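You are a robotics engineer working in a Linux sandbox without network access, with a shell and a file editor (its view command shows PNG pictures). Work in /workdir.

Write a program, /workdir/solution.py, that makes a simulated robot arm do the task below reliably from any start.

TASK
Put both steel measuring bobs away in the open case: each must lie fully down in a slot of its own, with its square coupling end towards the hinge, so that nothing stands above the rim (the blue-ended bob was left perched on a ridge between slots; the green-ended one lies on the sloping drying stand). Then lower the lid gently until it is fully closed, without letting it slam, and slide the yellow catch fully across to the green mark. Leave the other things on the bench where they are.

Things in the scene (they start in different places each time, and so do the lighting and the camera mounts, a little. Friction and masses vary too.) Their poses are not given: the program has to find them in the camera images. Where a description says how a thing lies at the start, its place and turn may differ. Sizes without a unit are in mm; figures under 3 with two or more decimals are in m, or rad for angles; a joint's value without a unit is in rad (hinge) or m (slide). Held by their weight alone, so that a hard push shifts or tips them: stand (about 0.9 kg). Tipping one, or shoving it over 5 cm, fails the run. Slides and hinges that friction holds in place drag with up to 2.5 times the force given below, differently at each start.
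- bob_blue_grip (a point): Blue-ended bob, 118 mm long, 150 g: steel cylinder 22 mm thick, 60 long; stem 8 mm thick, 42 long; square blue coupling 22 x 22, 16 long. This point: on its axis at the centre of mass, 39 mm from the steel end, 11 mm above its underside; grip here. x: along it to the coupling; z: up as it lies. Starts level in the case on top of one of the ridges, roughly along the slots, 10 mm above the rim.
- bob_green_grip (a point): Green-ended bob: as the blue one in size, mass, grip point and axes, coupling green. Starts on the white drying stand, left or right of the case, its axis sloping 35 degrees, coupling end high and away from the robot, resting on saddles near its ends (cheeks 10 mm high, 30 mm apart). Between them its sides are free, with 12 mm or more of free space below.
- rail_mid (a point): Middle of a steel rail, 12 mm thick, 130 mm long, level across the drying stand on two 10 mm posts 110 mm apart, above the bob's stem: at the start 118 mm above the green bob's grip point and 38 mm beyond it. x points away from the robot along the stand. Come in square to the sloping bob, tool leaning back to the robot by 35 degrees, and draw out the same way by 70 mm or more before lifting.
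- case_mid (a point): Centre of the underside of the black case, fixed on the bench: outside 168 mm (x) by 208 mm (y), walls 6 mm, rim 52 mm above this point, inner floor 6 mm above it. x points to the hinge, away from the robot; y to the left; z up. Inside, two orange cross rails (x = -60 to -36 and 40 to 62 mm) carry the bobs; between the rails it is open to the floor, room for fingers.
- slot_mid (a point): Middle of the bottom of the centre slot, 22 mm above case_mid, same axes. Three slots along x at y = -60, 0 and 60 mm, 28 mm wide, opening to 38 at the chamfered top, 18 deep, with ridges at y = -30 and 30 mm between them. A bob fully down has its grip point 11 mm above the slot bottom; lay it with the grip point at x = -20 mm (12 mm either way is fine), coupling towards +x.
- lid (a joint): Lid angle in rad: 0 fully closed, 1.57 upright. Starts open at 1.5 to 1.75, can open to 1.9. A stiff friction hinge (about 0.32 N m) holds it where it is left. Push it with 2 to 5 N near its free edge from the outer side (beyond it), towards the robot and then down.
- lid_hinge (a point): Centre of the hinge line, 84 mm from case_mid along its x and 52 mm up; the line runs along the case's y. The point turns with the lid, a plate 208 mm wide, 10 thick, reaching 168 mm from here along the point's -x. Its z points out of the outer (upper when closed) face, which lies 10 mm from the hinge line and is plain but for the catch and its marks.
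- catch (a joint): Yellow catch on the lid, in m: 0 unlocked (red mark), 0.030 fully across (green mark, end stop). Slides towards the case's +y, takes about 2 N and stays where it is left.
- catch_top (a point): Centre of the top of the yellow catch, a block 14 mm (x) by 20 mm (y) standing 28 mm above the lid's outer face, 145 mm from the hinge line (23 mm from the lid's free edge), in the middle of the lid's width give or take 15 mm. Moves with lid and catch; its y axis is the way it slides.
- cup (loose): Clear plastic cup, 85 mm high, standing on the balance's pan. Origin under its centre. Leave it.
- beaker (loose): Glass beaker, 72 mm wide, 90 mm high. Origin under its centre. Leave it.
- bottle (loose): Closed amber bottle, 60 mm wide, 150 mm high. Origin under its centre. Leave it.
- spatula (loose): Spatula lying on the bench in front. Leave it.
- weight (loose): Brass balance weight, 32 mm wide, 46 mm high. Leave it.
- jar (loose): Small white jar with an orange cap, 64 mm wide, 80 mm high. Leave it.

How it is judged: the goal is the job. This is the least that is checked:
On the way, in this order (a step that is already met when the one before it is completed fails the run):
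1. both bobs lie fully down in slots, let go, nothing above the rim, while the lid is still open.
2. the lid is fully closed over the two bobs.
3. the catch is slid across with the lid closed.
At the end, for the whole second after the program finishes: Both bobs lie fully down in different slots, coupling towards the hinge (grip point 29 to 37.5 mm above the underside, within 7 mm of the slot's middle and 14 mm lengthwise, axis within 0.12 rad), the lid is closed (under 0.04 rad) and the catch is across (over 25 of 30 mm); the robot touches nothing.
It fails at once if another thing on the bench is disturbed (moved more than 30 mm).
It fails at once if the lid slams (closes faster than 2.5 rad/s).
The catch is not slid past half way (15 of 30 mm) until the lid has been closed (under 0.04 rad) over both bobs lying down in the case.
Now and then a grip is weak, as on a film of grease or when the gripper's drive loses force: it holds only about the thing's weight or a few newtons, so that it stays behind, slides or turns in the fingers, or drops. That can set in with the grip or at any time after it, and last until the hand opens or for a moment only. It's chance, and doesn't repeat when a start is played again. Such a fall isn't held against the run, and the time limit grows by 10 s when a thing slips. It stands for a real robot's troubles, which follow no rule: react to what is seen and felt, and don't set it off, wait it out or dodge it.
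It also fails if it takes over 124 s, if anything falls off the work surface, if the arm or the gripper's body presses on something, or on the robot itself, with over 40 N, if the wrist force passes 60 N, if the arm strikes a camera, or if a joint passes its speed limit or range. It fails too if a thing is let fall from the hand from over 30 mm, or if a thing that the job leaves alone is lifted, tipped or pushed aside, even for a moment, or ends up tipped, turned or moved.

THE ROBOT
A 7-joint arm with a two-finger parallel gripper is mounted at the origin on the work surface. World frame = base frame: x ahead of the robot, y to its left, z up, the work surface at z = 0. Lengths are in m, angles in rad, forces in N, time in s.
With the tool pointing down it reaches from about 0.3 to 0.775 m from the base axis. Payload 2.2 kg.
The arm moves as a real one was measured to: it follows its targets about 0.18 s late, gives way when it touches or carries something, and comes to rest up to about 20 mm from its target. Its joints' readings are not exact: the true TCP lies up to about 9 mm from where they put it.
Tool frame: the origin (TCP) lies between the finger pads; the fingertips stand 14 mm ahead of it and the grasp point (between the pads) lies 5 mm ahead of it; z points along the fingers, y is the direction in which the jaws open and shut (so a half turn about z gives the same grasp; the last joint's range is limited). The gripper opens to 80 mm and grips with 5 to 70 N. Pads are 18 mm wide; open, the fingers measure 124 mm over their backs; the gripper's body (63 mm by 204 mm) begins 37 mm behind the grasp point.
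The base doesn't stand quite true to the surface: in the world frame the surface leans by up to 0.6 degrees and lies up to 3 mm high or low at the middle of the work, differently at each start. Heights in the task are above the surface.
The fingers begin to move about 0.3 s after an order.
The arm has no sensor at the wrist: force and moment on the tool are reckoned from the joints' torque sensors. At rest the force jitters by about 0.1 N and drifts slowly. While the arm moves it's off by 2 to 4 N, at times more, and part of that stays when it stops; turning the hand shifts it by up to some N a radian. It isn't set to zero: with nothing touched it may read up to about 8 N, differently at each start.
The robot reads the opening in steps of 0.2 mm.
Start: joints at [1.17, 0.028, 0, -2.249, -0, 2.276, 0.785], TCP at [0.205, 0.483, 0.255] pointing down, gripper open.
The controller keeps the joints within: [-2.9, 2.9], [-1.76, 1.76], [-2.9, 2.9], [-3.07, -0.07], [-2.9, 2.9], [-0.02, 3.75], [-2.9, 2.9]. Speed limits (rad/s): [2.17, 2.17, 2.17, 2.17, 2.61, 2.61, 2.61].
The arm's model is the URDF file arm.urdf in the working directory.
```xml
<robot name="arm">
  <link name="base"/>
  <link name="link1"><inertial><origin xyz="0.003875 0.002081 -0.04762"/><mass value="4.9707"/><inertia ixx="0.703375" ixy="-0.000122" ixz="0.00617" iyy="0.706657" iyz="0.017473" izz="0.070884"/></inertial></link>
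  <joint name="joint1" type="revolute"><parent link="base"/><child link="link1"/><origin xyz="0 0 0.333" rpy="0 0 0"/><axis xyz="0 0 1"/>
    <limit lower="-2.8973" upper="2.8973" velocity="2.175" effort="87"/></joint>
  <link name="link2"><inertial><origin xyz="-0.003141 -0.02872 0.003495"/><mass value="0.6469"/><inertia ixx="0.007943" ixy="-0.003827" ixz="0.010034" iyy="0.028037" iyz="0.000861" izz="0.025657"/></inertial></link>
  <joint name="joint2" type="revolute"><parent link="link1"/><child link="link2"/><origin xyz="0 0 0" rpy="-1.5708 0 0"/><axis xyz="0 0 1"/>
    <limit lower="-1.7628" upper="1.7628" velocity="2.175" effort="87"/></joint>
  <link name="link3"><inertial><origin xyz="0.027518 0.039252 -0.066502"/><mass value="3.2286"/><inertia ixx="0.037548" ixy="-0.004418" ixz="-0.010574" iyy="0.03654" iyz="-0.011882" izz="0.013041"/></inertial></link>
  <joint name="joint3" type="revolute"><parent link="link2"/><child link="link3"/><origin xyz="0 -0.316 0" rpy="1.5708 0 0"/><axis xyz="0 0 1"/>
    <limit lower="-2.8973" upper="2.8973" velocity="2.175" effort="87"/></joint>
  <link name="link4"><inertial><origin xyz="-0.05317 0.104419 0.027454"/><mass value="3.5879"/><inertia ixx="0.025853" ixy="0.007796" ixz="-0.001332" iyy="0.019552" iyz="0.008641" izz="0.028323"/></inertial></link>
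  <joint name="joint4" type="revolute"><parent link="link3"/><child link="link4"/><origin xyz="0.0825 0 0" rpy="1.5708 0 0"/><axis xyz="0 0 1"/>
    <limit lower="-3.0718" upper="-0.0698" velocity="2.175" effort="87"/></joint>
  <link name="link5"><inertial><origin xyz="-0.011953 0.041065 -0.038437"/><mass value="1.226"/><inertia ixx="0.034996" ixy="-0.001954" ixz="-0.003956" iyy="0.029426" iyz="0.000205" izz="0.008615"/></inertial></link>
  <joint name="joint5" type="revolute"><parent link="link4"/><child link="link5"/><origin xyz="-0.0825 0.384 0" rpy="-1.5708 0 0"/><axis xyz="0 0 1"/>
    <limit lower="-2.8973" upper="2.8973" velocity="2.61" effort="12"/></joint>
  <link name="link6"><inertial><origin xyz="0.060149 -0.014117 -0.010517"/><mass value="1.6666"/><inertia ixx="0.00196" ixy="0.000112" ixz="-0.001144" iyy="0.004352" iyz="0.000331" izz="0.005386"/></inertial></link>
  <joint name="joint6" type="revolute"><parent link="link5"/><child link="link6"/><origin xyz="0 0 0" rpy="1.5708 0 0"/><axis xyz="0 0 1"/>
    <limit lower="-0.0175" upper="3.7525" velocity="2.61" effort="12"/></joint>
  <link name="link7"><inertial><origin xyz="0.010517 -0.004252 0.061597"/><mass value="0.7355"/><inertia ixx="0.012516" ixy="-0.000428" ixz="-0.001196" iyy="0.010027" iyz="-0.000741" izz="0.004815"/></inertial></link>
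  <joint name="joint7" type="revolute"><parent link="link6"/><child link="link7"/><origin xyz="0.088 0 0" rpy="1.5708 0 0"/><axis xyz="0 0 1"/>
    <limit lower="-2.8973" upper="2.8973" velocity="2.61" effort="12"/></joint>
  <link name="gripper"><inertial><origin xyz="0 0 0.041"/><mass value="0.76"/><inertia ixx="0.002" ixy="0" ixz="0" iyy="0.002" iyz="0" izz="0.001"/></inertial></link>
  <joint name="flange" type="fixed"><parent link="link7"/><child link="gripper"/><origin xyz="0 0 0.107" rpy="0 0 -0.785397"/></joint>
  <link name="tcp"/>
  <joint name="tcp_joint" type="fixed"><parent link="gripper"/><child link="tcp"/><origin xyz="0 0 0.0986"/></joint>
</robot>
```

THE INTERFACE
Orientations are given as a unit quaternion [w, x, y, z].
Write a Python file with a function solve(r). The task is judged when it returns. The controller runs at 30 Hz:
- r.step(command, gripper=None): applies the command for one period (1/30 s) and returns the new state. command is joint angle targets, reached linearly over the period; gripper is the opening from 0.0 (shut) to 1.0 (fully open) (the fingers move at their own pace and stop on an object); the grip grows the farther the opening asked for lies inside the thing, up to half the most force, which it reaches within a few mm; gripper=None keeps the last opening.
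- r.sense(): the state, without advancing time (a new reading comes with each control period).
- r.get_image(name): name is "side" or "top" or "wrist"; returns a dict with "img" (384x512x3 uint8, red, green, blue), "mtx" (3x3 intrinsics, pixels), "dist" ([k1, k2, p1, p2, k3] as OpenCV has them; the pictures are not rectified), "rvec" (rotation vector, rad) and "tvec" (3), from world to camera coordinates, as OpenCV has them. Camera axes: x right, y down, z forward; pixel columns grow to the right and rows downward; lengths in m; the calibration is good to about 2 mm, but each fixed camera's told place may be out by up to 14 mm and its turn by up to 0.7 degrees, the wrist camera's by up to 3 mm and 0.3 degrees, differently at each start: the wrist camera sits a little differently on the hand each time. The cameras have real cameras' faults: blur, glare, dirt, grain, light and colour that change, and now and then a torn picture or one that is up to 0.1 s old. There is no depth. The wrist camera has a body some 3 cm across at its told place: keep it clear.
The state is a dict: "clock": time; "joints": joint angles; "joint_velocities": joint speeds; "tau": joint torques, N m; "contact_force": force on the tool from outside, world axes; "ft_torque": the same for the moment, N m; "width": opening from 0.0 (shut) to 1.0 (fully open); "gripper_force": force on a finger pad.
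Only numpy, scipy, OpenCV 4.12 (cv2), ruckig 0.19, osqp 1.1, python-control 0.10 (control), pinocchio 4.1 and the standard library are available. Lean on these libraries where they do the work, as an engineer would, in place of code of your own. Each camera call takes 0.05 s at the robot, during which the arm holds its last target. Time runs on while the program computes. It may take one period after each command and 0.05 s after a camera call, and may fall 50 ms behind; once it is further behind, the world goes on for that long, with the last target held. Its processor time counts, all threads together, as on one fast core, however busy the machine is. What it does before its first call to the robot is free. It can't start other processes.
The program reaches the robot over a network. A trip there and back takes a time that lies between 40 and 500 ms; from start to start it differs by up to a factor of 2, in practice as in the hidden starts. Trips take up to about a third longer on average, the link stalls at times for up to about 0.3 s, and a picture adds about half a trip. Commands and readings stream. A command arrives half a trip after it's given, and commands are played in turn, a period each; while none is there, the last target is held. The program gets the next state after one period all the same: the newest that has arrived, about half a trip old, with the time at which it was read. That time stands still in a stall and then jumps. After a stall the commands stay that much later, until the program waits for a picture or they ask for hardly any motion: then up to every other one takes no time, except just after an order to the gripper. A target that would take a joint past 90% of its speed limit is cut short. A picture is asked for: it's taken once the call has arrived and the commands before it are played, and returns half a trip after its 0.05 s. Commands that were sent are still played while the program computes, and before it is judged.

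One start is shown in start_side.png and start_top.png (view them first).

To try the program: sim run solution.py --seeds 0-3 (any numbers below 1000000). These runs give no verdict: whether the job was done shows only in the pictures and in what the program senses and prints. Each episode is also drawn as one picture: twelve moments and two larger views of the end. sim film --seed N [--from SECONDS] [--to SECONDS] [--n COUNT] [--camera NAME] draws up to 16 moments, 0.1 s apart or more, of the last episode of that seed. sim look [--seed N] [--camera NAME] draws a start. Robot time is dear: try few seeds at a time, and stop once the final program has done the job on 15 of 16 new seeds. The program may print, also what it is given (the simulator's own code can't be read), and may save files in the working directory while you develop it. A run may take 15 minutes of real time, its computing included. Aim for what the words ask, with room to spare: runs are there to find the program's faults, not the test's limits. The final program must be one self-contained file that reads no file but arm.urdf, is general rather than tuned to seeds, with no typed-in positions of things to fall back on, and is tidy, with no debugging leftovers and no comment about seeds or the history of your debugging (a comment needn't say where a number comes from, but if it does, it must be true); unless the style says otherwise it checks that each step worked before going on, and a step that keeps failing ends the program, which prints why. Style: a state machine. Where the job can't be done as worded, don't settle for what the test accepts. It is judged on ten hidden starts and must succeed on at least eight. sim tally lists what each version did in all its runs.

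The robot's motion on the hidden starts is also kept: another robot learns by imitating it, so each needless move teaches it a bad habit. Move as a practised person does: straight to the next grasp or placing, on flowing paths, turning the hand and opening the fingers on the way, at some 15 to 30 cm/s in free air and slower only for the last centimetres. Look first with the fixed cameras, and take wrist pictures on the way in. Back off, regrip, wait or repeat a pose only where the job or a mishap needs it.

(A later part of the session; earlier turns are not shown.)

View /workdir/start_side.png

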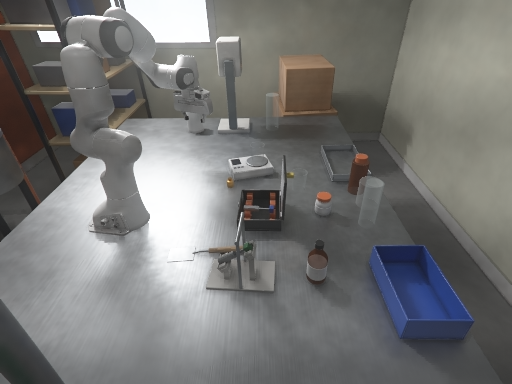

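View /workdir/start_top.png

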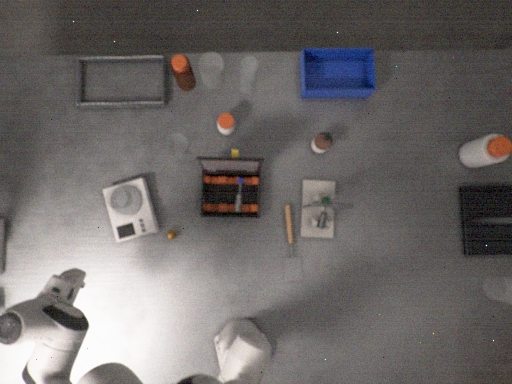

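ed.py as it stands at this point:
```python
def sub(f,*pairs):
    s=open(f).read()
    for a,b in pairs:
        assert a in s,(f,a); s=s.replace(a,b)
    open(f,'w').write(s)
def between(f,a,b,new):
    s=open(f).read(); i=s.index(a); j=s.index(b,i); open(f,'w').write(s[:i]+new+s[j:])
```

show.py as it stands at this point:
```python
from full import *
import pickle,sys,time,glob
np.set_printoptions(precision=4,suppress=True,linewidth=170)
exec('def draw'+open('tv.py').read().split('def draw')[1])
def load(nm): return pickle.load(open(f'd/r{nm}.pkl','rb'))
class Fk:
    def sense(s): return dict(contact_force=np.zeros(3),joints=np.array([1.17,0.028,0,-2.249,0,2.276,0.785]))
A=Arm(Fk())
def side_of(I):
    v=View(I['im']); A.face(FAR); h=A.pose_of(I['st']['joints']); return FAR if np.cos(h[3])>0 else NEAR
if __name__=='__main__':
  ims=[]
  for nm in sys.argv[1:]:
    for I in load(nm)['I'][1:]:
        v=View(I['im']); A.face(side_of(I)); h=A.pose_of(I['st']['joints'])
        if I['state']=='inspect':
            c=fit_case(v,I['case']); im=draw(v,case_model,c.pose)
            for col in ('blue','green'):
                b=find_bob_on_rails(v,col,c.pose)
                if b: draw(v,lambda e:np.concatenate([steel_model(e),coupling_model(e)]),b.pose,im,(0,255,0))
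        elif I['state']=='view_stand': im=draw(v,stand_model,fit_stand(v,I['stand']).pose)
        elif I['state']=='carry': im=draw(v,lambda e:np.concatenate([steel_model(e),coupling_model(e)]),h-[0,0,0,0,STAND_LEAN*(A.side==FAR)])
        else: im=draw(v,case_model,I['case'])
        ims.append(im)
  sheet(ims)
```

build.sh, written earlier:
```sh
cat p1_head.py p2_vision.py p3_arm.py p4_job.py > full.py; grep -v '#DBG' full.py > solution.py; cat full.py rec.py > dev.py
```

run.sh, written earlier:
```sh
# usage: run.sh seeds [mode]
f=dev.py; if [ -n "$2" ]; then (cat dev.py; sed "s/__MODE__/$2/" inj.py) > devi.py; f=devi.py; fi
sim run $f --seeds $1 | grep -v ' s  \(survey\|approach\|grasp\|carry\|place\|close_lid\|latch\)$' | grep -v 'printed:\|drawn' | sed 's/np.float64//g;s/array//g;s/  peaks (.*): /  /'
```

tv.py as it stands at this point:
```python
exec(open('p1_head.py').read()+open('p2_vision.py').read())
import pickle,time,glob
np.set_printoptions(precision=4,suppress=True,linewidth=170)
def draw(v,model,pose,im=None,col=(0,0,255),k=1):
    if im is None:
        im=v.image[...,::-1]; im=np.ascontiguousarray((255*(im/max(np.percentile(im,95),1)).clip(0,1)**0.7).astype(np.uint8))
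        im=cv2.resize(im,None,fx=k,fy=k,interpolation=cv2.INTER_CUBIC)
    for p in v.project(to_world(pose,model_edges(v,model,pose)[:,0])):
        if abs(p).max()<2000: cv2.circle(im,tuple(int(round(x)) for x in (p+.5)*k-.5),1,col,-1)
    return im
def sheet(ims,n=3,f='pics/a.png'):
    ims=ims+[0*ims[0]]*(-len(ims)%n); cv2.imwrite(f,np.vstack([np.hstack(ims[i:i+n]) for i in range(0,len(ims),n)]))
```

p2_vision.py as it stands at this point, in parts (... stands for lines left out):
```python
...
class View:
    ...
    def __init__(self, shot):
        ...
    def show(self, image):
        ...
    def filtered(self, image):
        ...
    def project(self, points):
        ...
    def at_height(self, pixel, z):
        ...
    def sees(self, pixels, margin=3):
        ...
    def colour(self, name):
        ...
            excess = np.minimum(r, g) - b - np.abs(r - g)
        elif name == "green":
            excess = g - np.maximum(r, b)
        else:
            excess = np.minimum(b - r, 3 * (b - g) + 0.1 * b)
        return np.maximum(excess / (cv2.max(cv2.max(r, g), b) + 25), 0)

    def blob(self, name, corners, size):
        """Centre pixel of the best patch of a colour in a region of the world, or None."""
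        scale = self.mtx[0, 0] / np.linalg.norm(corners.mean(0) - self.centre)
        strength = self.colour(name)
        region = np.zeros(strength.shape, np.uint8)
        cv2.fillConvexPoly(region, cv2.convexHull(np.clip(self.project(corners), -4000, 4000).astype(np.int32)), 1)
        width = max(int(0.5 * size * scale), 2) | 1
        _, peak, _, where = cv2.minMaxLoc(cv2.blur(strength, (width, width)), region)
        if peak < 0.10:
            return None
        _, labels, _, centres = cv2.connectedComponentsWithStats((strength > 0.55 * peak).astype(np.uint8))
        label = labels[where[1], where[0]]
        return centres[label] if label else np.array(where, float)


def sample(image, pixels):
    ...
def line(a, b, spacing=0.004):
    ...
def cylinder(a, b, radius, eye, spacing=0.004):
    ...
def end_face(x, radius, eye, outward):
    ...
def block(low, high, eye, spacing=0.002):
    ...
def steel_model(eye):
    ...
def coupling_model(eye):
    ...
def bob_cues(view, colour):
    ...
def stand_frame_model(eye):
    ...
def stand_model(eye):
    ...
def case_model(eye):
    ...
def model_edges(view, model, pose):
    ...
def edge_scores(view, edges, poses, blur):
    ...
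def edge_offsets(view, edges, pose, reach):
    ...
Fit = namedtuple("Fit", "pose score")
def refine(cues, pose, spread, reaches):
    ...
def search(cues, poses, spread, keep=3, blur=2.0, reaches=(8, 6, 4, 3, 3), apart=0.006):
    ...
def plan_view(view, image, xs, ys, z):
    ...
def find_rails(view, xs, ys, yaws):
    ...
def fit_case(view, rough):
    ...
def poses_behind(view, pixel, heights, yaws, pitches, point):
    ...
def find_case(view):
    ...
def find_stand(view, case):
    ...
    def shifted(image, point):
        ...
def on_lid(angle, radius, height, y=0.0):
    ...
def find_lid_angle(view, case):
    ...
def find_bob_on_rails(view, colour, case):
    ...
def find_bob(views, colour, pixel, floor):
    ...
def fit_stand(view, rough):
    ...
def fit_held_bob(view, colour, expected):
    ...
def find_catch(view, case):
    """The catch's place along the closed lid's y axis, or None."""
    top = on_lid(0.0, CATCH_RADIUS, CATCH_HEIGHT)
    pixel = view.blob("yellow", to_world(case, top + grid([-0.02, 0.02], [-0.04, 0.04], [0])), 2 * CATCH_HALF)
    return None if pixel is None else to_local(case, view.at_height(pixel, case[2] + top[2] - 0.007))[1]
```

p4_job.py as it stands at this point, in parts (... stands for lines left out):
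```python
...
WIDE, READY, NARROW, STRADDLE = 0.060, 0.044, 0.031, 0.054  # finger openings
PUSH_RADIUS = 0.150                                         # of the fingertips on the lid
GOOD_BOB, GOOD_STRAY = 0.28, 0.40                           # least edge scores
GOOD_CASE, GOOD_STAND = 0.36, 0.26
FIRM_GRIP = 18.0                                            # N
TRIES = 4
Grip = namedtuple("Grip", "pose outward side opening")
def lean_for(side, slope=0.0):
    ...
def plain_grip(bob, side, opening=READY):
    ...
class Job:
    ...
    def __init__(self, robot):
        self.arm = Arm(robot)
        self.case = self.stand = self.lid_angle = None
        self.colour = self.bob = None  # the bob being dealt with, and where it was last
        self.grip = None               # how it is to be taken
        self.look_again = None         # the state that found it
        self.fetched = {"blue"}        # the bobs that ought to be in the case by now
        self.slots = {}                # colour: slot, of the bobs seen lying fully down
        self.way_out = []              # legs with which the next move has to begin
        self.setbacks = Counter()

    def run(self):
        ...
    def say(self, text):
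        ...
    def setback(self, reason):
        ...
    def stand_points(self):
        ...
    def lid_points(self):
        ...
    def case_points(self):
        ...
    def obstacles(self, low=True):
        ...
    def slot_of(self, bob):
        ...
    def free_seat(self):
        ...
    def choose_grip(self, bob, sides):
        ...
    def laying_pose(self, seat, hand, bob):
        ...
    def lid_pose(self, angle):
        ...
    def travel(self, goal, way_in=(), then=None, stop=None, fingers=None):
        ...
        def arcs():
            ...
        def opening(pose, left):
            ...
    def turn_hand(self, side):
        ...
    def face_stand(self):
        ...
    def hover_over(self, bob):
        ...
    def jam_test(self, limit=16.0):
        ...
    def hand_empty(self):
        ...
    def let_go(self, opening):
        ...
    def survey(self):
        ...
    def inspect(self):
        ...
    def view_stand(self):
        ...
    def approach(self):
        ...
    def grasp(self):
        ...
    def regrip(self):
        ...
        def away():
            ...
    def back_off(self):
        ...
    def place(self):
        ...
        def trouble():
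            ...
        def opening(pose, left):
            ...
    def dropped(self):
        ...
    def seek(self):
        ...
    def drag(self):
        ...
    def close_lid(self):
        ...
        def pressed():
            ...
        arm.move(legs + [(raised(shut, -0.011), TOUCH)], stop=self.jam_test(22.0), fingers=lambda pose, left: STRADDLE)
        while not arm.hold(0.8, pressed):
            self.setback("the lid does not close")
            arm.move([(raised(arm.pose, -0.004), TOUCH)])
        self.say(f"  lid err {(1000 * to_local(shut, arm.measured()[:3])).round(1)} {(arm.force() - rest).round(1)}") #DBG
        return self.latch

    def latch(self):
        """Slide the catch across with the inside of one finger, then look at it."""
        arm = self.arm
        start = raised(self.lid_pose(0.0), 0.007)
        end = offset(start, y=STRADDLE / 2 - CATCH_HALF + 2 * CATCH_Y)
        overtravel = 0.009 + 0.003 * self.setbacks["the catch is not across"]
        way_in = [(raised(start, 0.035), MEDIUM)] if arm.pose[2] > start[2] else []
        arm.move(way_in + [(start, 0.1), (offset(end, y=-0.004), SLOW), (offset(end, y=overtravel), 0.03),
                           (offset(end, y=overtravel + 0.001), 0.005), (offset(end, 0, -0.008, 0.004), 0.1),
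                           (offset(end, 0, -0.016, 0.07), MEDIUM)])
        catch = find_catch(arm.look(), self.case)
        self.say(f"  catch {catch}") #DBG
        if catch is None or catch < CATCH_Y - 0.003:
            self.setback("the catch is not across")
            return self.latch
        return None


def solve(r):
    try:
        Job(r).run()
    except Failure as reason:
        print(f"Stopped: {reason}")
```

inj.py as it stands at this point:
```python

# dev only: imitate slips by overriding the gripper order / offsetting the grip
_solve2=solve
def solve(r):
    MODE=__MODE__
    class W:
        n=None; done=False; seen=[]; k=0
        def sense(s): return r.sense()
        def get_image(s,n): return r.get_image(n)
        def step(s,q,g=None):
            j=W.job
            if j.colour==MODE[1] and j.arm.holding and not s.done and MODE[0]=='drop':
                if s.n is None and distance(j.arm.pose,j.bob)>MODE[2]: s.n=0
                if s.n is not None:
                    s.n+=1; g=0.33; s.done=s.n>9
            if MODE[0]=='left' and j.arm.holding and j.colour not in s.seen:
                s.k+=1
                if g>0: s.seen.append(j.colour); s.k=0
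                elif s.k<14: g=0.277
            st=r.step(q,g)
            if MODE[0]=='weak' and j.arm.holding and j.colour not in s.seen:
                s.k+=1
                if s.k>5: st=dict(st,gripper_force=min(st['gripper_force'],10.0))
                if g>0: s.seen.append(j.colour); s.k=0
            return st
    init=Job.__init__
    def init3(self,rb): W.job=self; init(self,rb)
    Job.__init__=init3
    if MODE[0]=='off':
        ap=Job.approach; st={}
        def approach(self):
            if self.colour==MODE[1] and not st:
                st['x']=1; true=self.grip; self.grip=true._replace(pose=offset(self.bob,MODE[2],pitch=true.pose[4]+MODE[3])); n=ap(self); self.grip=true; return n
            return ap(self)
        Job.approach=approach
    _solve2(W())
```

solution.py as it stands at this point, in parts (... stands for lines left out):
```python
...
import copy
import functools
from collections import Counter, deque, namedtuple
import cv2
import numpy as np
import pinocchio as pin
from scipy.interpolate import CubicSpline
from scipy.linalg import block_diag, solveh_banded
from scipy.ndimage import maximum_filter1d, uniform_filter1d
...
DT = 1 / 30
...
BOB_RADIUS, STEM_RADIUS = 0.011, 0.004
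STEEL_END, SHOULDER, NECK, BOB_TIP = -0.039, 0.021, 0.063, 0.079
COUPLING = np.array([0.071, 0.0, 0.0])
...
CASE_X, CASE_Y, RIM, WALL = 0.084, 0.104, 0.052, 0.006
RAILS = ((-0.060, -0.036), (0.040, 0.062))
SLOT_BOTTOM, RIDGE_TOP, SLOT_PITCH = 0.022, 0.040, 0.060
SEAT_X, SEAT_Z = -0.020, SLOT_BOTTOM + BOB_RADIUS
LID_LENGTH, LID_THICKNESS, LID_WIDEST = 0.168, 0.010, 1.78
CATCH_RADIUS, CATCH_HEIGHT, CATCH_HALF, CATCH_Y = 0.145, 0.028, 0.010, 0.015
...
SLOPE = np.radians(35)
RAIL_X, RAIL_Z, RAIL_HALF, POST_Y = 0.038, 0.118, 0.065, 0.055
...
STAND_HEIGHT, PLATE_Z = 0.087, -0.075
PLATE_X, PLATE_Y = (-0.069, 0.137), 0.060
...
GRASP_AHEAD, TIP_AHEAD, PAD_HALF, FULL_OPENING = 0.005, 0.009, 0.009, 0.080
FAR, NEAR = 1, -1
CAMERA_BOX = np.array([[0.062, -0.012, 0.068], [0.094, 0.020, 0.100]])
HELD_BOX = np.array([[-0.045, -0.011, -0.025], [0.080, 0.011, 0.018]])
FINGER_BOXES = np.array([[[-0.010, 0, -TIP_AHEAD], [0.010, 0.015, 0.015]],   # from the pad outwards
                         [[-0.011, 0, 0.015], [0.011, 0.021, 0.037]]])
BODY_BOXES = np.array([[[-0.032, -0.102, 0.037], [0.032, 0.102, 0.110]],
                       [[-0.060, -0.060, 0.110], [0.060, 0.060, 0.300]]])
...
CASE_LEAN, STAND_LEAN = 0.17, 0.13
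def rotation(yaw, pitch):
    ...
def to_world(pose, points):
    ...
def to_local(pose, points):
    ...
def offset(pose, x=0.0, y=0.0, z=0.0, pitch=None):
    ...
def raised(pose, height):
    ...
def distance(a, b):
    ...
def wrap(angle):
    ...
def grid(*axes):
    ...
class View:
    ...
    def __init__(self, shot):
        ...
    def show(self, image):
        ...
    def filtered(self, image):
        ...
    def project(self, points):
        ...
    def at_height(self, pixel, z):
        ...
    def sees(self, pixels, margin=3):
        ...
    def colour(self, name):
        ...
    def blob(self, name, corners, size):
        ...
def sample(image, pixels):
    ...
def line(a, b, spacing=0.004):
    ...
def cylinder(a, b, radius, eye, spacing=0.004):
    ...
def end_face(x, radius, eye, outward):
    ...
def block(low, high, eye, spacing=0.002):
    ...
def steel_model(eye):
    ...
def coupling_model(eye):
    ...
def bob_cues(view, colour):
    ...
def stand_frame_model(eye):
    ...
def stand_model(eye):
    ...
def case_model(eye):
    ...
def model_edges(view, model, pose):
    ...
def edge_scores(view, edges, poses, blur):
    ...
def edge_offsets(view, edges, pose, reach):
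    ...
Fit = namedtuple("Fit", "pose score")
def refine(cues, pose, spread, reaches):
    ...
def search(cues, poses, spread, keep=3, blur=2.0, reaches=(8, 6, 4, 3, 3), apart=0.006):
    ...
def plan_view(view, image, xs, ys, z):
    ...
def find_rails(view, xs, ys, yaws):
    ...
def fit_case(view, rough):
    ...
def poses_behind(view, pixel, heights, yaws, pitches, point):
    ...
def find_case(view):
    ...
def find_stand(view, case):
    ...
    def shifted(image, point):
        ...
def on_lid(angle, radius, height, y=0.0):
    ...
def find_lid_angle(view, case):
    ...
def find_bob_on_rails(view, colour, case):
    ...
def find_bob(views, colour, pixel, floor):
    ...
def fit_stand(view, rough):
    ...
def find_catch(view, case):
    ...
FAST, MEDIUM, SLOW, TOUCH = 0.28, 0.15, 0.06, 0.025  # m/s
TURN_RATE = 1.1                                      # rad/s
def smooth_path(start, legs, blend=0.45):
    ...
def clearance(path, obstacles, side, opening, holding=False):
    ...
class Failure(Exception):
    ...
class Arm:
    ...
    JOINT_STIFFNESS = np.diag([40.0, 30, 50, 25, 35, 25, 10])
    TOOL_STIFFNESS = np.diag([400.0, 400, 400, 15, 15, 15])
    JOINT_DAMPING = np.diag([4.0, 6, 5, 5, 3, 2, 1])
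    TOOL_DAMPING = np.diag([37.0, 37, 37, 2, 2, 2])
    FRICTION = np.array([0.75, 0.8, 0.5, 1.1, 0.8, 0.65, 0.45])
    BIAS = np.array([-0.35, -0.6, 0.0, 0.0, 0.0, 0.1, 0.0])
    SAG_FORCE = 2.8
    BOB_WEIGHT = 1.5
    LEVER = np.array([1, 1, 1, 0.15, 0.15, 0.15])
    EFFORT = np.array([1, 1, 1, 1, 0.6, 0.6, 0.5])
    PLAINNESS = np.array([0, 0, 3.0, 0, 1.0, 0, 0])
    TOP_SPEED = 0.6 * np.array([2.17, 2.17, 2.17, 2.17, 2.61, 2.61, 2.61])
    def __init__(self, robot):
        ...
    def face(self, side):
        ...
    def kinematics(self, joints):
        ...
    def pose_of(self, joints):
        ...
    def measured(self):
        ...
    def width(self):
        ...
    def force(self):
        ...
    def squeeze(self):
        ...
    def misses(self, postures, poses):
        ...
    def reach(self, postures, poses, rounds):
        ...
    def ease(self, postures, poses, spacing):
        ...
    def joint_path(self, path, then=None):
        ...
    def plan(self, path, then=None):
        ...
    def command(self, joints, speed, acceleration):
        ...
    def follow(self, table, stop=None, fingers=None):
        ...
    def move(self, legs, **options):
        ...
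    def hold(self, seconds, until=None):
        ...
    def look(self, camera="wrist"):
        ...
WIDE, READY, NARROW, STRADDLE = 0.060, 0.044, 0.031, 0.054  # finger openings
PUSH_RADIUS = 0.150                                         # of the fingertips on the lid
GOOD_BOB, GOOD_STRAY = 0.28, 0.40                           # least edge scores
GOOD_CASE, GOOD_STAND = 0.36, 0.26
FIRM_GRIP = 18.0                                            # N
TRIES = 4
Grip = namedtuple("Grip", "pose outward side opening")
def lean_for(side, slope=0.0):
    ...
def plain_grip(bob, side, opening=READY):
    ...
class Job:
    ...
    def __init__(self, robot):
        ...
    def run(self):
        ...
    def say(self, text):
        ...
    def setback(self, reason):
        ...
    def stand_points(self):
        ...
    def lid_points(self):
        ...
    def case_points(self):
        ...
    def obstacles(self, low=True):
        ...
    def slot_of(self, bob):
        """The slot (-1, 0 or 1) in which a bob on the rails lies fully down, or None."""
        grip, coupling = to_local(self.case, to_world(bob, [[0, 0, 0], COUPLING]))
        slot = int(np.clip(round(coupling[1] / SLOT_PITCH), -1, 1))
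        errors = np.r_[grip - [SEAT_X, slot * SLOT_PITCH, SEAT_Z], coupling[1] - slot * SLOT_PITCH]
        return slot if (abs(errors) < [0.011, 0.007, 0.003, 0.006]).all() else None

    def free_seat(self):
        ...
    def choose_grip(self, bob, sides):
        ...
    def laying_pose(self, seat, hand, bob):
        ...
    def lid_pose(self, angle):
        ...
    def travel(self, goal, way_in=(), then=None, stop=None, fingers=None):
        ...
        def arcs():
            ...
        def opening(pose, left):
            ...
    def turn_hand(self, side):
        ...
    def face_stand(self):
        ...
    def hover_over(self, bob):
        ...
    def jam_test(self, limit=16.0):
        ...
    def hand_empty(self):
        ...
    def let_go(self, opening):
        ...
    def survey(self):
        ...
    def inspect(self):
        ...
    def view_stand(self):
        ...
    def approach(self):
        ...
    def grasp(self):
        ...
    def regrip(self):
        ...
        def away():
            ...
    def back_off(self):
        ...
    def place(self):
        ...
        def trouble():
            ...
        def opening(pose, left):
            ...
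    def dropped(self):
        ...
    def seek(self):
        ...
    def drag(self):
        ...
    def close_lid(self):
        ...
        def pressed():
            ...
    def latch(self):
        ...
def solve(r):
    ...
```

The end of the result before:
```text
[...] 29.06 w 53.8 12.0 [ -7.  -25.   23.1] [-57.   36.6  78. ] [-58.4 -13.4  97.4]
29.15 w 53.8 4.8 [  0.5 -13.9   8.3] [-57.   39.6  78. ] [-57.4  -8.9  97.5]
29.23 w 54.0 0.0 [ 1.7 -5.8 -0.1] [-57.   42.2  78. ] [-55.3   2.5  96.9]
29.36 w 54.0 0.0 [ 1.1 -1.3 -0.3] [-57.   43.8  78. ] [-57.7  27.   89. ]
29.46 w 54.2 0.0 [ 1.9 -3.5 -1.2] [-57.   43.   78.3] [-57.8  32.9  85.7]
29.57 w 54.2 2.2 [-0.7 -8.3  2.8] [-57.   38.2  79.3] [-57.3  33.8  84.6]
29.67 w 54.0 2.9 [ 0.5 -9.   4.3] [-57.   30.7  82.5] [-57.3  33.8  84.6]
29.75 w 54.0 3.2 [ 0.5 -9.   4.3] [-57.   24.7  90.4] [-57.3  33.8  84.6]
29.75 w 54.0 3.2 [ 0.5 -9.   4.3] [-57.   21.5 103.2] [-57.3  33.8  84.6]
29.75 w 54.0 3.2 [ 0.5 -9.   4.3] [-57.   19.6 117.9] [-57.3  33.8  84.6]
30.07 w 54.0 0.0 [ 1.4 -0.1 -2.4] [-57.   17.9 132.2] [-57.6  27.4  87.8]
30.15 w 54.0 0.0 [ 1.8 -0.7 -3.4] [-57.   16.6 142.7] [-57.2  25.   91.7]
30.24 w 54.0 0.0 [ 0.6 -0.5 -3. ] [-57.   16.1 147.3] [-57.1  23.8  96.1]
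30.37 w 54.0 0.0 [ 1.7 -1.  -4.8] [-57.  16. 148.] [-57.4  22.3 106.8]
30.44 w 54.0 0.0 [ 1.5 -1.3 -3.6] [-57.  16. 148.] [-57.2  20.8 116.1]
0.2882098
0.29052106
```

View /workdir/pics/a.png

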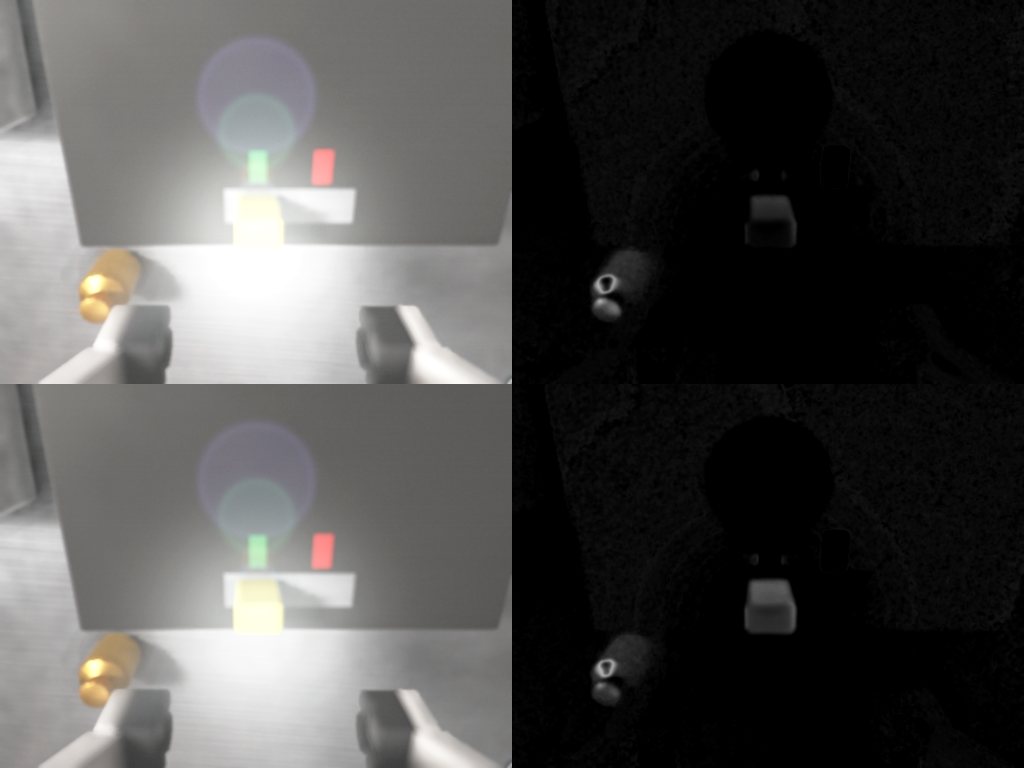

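```bash
cd /workdir && grep -n "def latch" -A22 p4_job.py; python3 - <<'E'
from ed import *
sub('p2_vision.py',('def blob(self, name, corners, size):','def blob(self, name, corners, size, least=0.10):'),('if peak < 0.10:','if peak < least:'),
('''    pixel = view.blob("yellow", to_world(case, top + grid([-0.02, 0.02], [-0.04, 0.04], [0])), 2 * CATCH_HALF)
''','''    region = to_world(case, top + grid([-0.02, 0.02], [-0.04, 0.04], [0]))
    pixel = view.blob("yellow", region, 2 * CATCH_HALF, least=0.04)
'''))
between('p4_job.py','    def latch(self):','def solve(r):','''    def latch(self):
        """Slide the catch across with the inside of one finger, and lift the hand off."""
        arm = self.arm
        home = raised(self.lid_pose(0.0), 0.007)
        start = offset(home, y=self.catch + CATCH_Y)
        end = offset(home, y=STRADDLE / 2 - CATCH_HALF + 2 * CATCH_Y)
        overtravel = 0.009 + 0.003 * self.setbacks["the catch is not across"]
        way_in = [(raised(start, 0.035), MEDIUM), (start, SLOW)] if arm.pose[2] > start[2] else [(start, 0.1)]
        arm.move(way_in + [(offset(end, y=-0.004), SLOW), (offset(end, y=overtravel), 0.03),
                           (offset(end, y=overtravel + 0.001), 0.005), (offset(end, 0, -0.008, 0.004), 0.1),
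                           (offset(end, 0, -0.016, 0.07), MEDIUM)])
        return self.check_catch

    def check_catch(self):
        """See that the catch is at the green mark; if glare hides it, look from elsewhere."""
        self.catch = find_catch(self.arm.look(), self.case)
        self.say(f"  catch {self.catch}") #DBG
        if self.catch is None:
            self.setback("the wrist camera does not show the catch")
            self.arm.move([(offset(self.arm.pose, y=-0.03, z=0.02), MEDIUM)])
            return self.check_catch
        if self.catch < CATCH_Y - 0.003:
            self.setback("the catch is not across")
            return self.latch
        return None


''')
sub('p4_job.py',('''        self.colour = self.bob = None ''','''        self.catch = -CATCH_Y          # its place along the case's y axis
        self.colour = self.bob = None '''))
sub('inj.py',("""            if MODE[0]=='weak' and j.arm.holding and j.colour not in s.seen:
                s.k+=1
                if s.k>5: st=dict(st,gripper_force=min(st['gripper_force'],10.0))
                if g>0: s.seen.append(j.colour); s.k=0
""","""            if MODE[0]=='weak' and (j.arm.holding or s.k) and j.colour not in s.seen:
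                s.k+=1
                if s.k>5: st=dict(st,gripper_force=min(st['gripper_force'],10.0))
                if g>0: s.seen.append(j.colour); s.k=0
"""),
("""            if MODE[0]=='left' and j.arm.holding and j.colour not in s.seen:
                s.k+=1
                if g>0: s.seen.append(j.colour); s.k=0
                elif s.k<14: g=0.277
""","""            if MODE[0]=='left' and j.colour not in s.seen and (g==0 or s.k):
                s.k+=1
                if g>0: s.seen.append(j.colour); s.k=0
                elif 12<s.k<48: g=0.28
"""),
("""    if MODE[0]=='off':""","""    if MODE[1]=='catch':
        la=Job.latch; fc=find_catch; n=[]
        def latch(self):
            global CATCH_HALF
            CATCH_HALF=0.010 if n else 0.026; r_=la(self); CATCH_HALF=0.010; return r_
        Job.latch=latch
        def fc2(v,c):
            n.append(1); return None if len(n)==1 else fc(v,c)
        globals()['find_catch']=fc2
    if MODE[0]=='off':"""))
E
sh build.sh; OMP_NUM_THREADS=1 python3 - <<'E'
from show import *
for f in sorted(glob.glob('d/r*.pkl')):
    d=pickle.load(open(f,'rb'))
    print([round(1e3*(find_catch(View(I['im']),I['case']) or -1),1) for I in d['I'] if I['state'] in('latch','check_catch')],end=' ')
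E
sh run.sh 31 "('left','catch')"; sim tally | tail -2
```

```text
450:    def latch(self):
451-        """Slide the catch across with the inside of one finger, then look at it."""
452-        arm = self.arm
453-        start = raised(self.lid_pose(0.0), 0.007)
454-        end = offset(start, y=STRADDLE / 2 - CATCH_HALF + 2 * CATCH_Y)
455-        overtravel = 0.009 + 0.003 * self.setbacks["the catch is not across"]
456-        way_in = [(raised(start, 0.035), MEDIUM)] if arm.pose[2] > start[2] else []
457-        arm.move(way_in + [(start, 0.1), (offset(end, y=-0.004), SLOW), (offset(end, y=overtravel), 0.03),
458-                           (offset(end, y=overtravel + 0.001), 0.005), (offset(end, 0, -0.008, 0.004), 0.1),
459-                           (offset(end, 0, -0.016, 0.07), MEDIUM)])
460-        catch = find_catch(arm.look(), self.case)
461-        self.say(f"  catch {catch}") #DBG
462-        if catch is None or catch < CATCH_Y - 0.003:
463-            self.setback("the catch is not across")
464-            return self.latch
465-        return None
466-
467-
468-def solve(r):
469-    try:
470-        Job(r).run()
471-    except Failure as reason:
472-        print(f"Stopped: {reason}")
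[np.float64(17.1)] [np.float64(15.4)] [np.float64(16.2)] [np.float64(16.5)] [np.float64(12.2)] [np.float64(17.6)] [np.float64(14.1), np.float64(15.3)] [np.float64(15.5)] [np.float64(14.9)] [np.float64(16.0)] [] [np.float64(16.6)] [np.float64(16.2)] [np.float64(7.7)] [np.float64(14.3)] [np.float64(16.1)] [np.float64(13.9)] [np.float64(15.4)] [np.float64(16.2)] [np.float64(16.7)] [np.float64(15.4)] [np.float64(16.5)] [] [np.float64(15.4)] [np.float64(16.0)] [np.float64(17.8)] [np.float64(16.4)] [np.float64(15.5)] [np.float64(17.2)] [np.float64(16.2)] [np.float64(15.2)] [np.float64(16.7)] seed 31: ran (40.66 s, 0.85 s of it while the program computed)
  {'wrist_N': 12.9, 'joint_speed': 0.62}
      0.0 s    case [ 0.548  0.012  0.    -0.02   0.   ] 0.52, stand [0.436 0.34  0.087 0.24  0.   ] 0.98, lid 1.60
      0.0 s  inspect
      3.5 s    case [ 0.5391  0.01    0.0076 -0.0097  0.    ] 0.67
      3.5 s    blue 0.49
      3.5 s    off seat -1: [-1.9 32.  18.  27.1]
      5.6 s    grip 0.0210 35.0 err [-1.8 -1.1 -0.2] rel [0. 0. 0.] 0.00 0.044
      6.0 s  regrip
      6.0 s    the grip on the blue bob is weak
      8.8 s    grip 0.0210 35.0 err [-1.7  0.4 -0.8] rel [ 0.  0. -0.] 0.00 0.044
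     11.0 s    release err [-1.5  0.4 -0.9]
     11.0 s  inspect
     12.7 s    case [ 0.5394  0.0098  0.0076 -0.0051  0.    ] 0.71
     12.7 s    blue 0.38
     12.7 s    off seat 0: [1.3 6.5 0.  2.9]
     12.7 s  view_stand
     15.7 s    stand [0.4187 0.3402 0.0913 0.2399 0.    ] 0.42 bob [-0.4 -0.1  0.   2.6  5.5] 0.64
     17.6 s    grip 0.0210 35.0 err [-1.1 -0.   0.1] rel [0. 0. 0.] 0.00 0.044
     18.0 s  regrip
     18.0 s    the grip on the green bob is weak
     20.7 s    grip 0.0210 35.0 err [-0.1  0.3  0.7] rel [ 3.4 -0.  -0. ] 0.00 0.044
     24.8 s    release err [-1.1 -0.3  0.1]
     24.8 s  inspect
     26.6 s    case [ 0.5394  0.0098  0.0076 -0.0047  0.    ] 0.68
     26.6 s    blue 0.38
     26.6 s    off seat 0: [1.2 6.7 0.  3.1]
     26.6 s    green 0.52
     26.6 s    off seat 1: [ 2.8  1.5 -0.   2.9]
     31.1 s    lid err [-1.2  2.2 -3.3] [-2.5  2.4  9. ]
     33.4 s  check_catch
     34.0 s    catch None
     34.0 s    the wrist camera does not show the catch
     34.7 s  check_catch
     35.3 s    catch 0.003986792430255143
     35.3 s    the catch is not across
     38.6 s  check_catch
     39.1 s    catch 0.016238280910304846
     39.1 s  done: both bobs are in the case, the lid is closed and the catch is across
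    rec 49297
1 run
version 21, devi.py: 1 runs, on seeds 31; peak wrist force 13 N, highest fall 0 mm, largest shift of a thing to be left alone 2 mm
The program as it stands hasn't run.
```

```bash
cd /workdir && OMP_NUM_THREADS=1 python3 - <<'E'
from show import *
ims=[]
for f in sorted(glob.glob('d/r*.pkl')):
    d=pickle.load(open(f,'rb'))
    for I in d['I']:
        if I['state'] in('latch','check_catch'):
            v=View(I['im']); y=find_catch(v,I['case'])
            if y<0.0135 and '49297' not in f: print(f,y,I['case']); ims+=[draw(v,case_model,I['case']),cv2.cvtColor((v.colour('yellow')*600).clip(0,255).astype(np.uint8),cv2.COLOR_GRAY2BGR)]
I=[i for i in load('49297')['I'] if i['state']=='inspect'][-1]; v=View(I['im']); c=fit_case(v,I['case']); im=draw(v,case_model,c.pose); ims.append(im.copy())
for col in('blue','green'): draw(v,lambda e:np.concatenate([steel_model(e),coupling_model(e)]),find_bob_on_rails(v,col,c.pose).pose,im,(0,255,0))
sheet(ims+[im],2)
E
```

View /workdir/pics/a.png

```text
d/r191.pkl 0.012154682650014369 [ 0.5651  0.1176 -0.0021  0.2048  0.    ]
d/r26752.pkl 0.007675307240612911 [ 0.4731 -0.1159  0.0091 -0.2061  0.    ]
```

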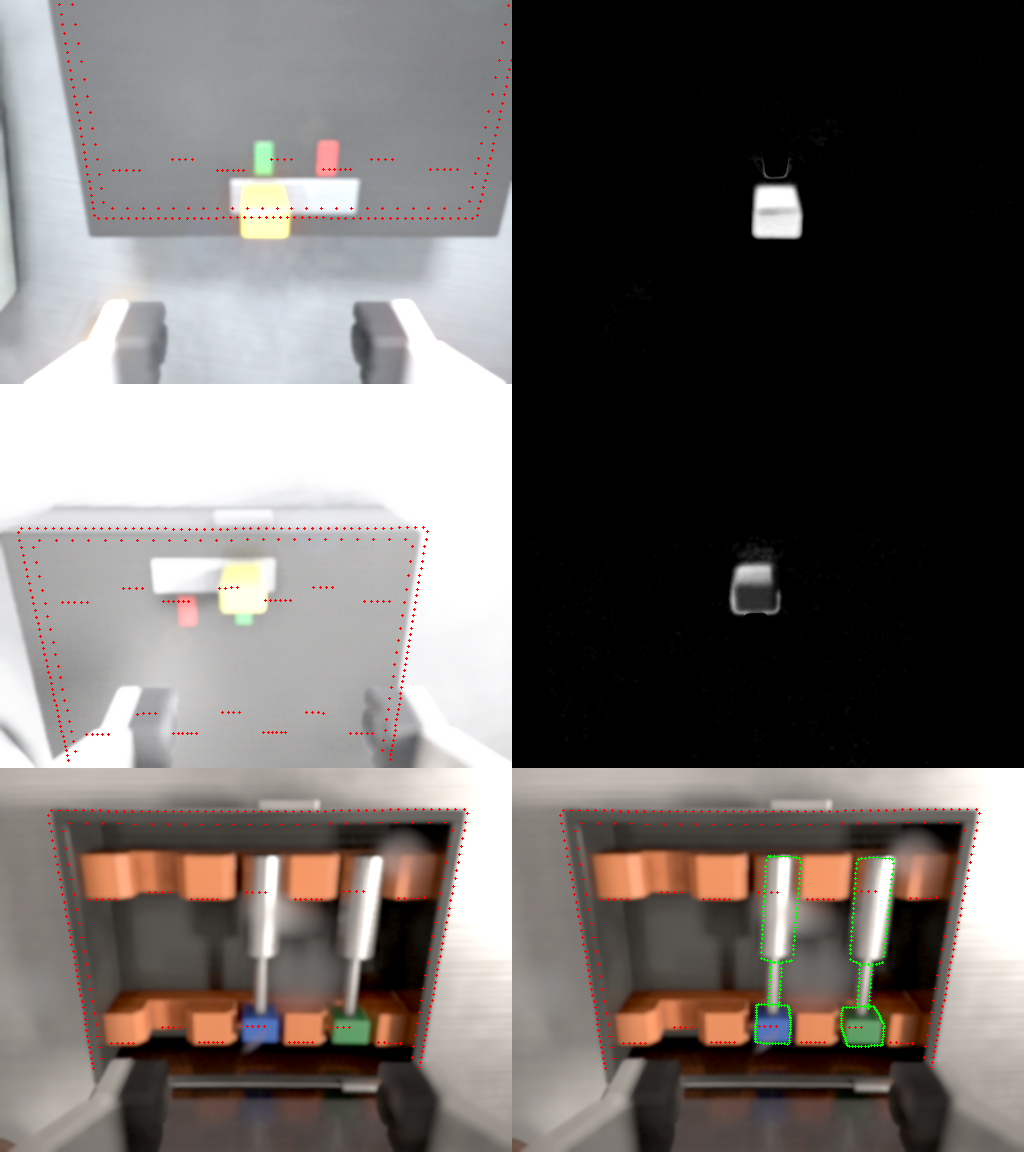

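```bash
cd /workdir && python3 - <<'E'
from ed import *
sub('p4_job.py',('[0.011, 0.007, 0.003, 0.006]','[0.011, 0.010, 0.003, 0.006]'),
('''lies fully down, or None."""
        grip,''','''lies fully down, or None.
        Highlights make the steel's place less certain than the coupling's."""
        grip,'''))
E
sh build.sh; python3 - <<'E'
import re,collections
s=open('/workdir/solution.py').read()
c=collections.Counter(re.findall(r'[A-Za-z_]\w*',s))
print([n for n in re.findall(r'(?:def |class )(\w+)',s)+re.findall(r'\b[A-Z_]{3,}\b',s) if c[n]<2], 'DBG' in s, max(map(len,s.splitlines())), len(s.splitlines()))
print([l.strip() for l in s.splitlines() if '#' in l])
E
OMP_NUM_THREADS=1 python3 off.py | tail -8; sim run solution.py --seeds 1000-1003
```

```text
['INTER_LINEAR', 'TM_CCORR', 'TCP', 'LOCAL_WORLD_ALIGNED'] False 133 1227
['# Bob, in its own frame.', '# Case, in its own frame.', "# Stand, level and with its origin at the green bob's grip point.", '# Measured in wrist pictures.', '# Hand, with its origin at the grasp point.', 'FINGER_BOXES = np.array([[[-0.010, 0, -TIP_AHEAD], [0.010, 0.015, 0.015]],   # from the pad outwards', '# With the camera on the far side the hand leans back a little from square to a', "# bob, which keeps the camera off the lid and off the stand's rail.", '# ---------------------------------------------------------------- pictures', '# Edge direction as a doubled angle, of length 1 for a clear edge and 0 for none.', "# Edge models: functions of the eye's place in the body's frame that return the", '# visible edges as pairs of neighbouring points, shape (n, 2, 3).', "# The rim's inner edge is easily taken for its outer one: look around until nothing is better.", '# ------------------------------------------------------------------ motion', 'FAST, MEDIUM, SLOW, TOUCH = 0.28, 0.15, 0.06, 0.025  # m/s', 'TURN_RATE = 1.1                                      # rad/s', '# Fitted to logged motion.', 'self.held_at = None  # where the hand last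 had something between its fingers', '# --------------------------------------------------------------------- job', 'WIDE, READY, NARROW, STRADDLE = 0.060, 0.044, 0.031, 0.054  # finger openings', 'PUSH_RADIUS = 0.150                                         # of the fingertips on the lid', 'GOOD_BOB, GOOD_STRAY = 0.28, 0.40                           # least edge scores', 'FIRM_GRIP = 18.0                                            # N', "self.catch = -CATCH_Y          # its place along the case's y axis", 'self.colour = self.bob = None  # the bob being dealt with, and where it was last', 'self.grip = None               # how it is to be taken', 'self.look_again = None         # the state that found it', 'self.fetched = {"blue"}        # the bobs that ought to be in the case by now', 'self.slots = {}                # colour: slot, of the bobs seen lying fully down', 'self.way_out = []              # legs with which the next move has to begin', '# Geometry.', 'steepest = np.interp(np.hypot(bob[0], bob[1]), [0.38, 0.54], [0.1, 0.7])  # the arm cannot lean back near its base', "if not -1.7 < side * aside < 3.3:  # beyond the last joint's range", '# Moving and feeling.', '# States.', 'if distance(arm.pose, goal) > 0.07:  # the force reading drifts on a long way']
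[ 0.47  0.01 -0.18] [ 0.34 -0.24 -0.11] 22.1 0.86 [-0.93 -0.74 -0.13 -3.03 -0.22  2.22 -2.01] [ 1.17  0.4   0.68 -1.99  2.31  3.18  1.21] 
near 1 fail 0 22.359666666666662 24.0 clear 0.015179692419271258
[ 0.48 -0.04  0.01] [ 0.58 -0.29 -0.43] 20.3 0.90 [-1.29 -0.3  -0.09 -2.79 -0.35  2.22  0.26] [ 1.17  0.68  0.84 -2.    0.38  3.62  0.82] 
[0.52 0.1  0.08] [ 0.47 -0.37 -0.44] 21.2 1.01 [-1.67 -0.12 -0.09 -2.71 -0.55  2.16  0.21] [ 1.17  0.69  1.05 -1.8   0.24  3.66  1.03] 
[ 0.49 -0.01  0.13] [ 0.53 -0.28 -0.43] 20.1 1.14 [-1.02 -0.26 -0.09 -2.74 -0.21  2.21  0.46] [ 1.17  0.61  0.63 -1.95  0.13  3.71  0.8 ] 
[ 0.44  0.05 -0.13] [0.47 0.32 0.43] 20.1 1.22 [ 0.12 -0.22 -0.98 -2.75 -0.51  2.25 -2.2 ] [ 1.61  0.57  0.03 -2.15  0.26  3.56  0.78] 
[ 0.46  0.02 -0.  ] [ 0.59 -0.23 -0.42] 20.1 0.97 [-0.45 -0.27 -0.09 -2.87 -0.26  2.23  0.48] [ 1.17  0.65  0.21 -2.03  0.3   3.64  0.97] 
near 0 fail 0 21.803833333333333 23.7 clear 0.015179692419271237
seed 1000: ran (28.88 s, 0.74 s of it while the program computed)
  peaks (forces smoothed over 0.04 s; joint_speed as a share of its limit): {'wrist_N': 9.75, 'joint_speed': 0.62}
  printed:
      0.0 s  survey
      0.0 s  inspect
      3.5 s  approach
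      4.9 s  grasp
      5.5 s  place
      7.4 s  inspect
      9.0 s  view_stand
     11.8 s  approach
     13.1 s  grasp
     13.8 s  place
     17.9 s  inspect
     19.6 s  close_lid
     24.2 s  latch
     26.8 s  check_catch
     27.4 s  done: both bobs are in the case, the lid is closed and the catch is across
seed 1001: ran (38.98 s, 0.88 s of it while the program computed)
  peaks (forces smoothed over 0.04 s; joint_speed as a share of its limit): {'wrist_N': 15.17, 'joint_speed': 0.62}
  printed:
      0.0 s  survey
      0.0 s  inspect
      3.8 s  approach
      5.2 s  grasp
      5.8 s  place
      6.3 s  regrip
      6.3 s    the grip on the blue bob is weak
      8.2 s  grasp
      8.9 s  place
     10.9 s  inspect
     12.6 s  view_stand
     14.7 s  approach
     15.9 s  grasp
     16.5 s  place
     20.0 s  inspect
     21.8 s    the green bob is not down in a slot
     21.8 s  approach
     23.3 s  grasp
     23.8 s  place
     24.2 s  regrip
     24.2 s    the grip on the green bob is weak
     25.8 s  grasp
     26.5 s  place
     28.5 s  inspect
     30.1 s  close_lid
     34.4 s  latch
     37.0 s  check_catch
     37.6 s  done: both bobs are in the case, the lid is closed and the catch is across
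seed 1002: ran (29.19 s, 0.72 s of it while the program computed)
  peaks (forces smoothed over 0.04 s; joint_speed as a share of its limit): {'wrist_N': 9.49, 'joint_speed': 0.6}
  printed:
      0.0 s  survey
      0.0 s  inspect
      3.8 s  approach
      5.2 s  grasp
      5.8 s  place
      8.0 s  inspect
      9.7 s  view_stand
     12.5 s  approach
     13.7 s  grasp
     14.4 s  place
     18.3 s  inspect
     20.0 s  close_lid
     24.5 s  latch
     27.1 s  check_catch
     27.8 s  done: both bobs are in the case, the lid is closed and the catch is across
seed 1003: ran (31.34 s, 0.92 s of it while the program computed)
  peaks (forces smoothed over 0.04 s; joint_speed as a share of its limit): {'wrist_N': 13.9, 'joint_speed': 0.63}
  printed:
      0.0 s  survey
      0.0 s  inspect
      3.7 s  approach
      5.4 s  grasp
      6.1 s  place
      8.2 s  inspect
     10.0 s  view_stand
     13.4 s  approach
     14.7 s  grasp
     15.4 s  place
     19.9 s  inspect
     21.8 s  close_lid
     26.5 s  latch
     29.1 s  check_catch
     29.9 s  done: both bobs are in the case, the lid is closed and the catch is across
seed 1000 drawn, picture: /workdir/pics/film_64_1000.png
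seed 1001 drawn, picture: /workdir/pics/film_64_1001.png
seed 1002 drawn, picture: /workdir/pics/film_64_1002.png
seed 1003 drawn, picture: /workdir/pics/film_64_1003.png
4 run
```

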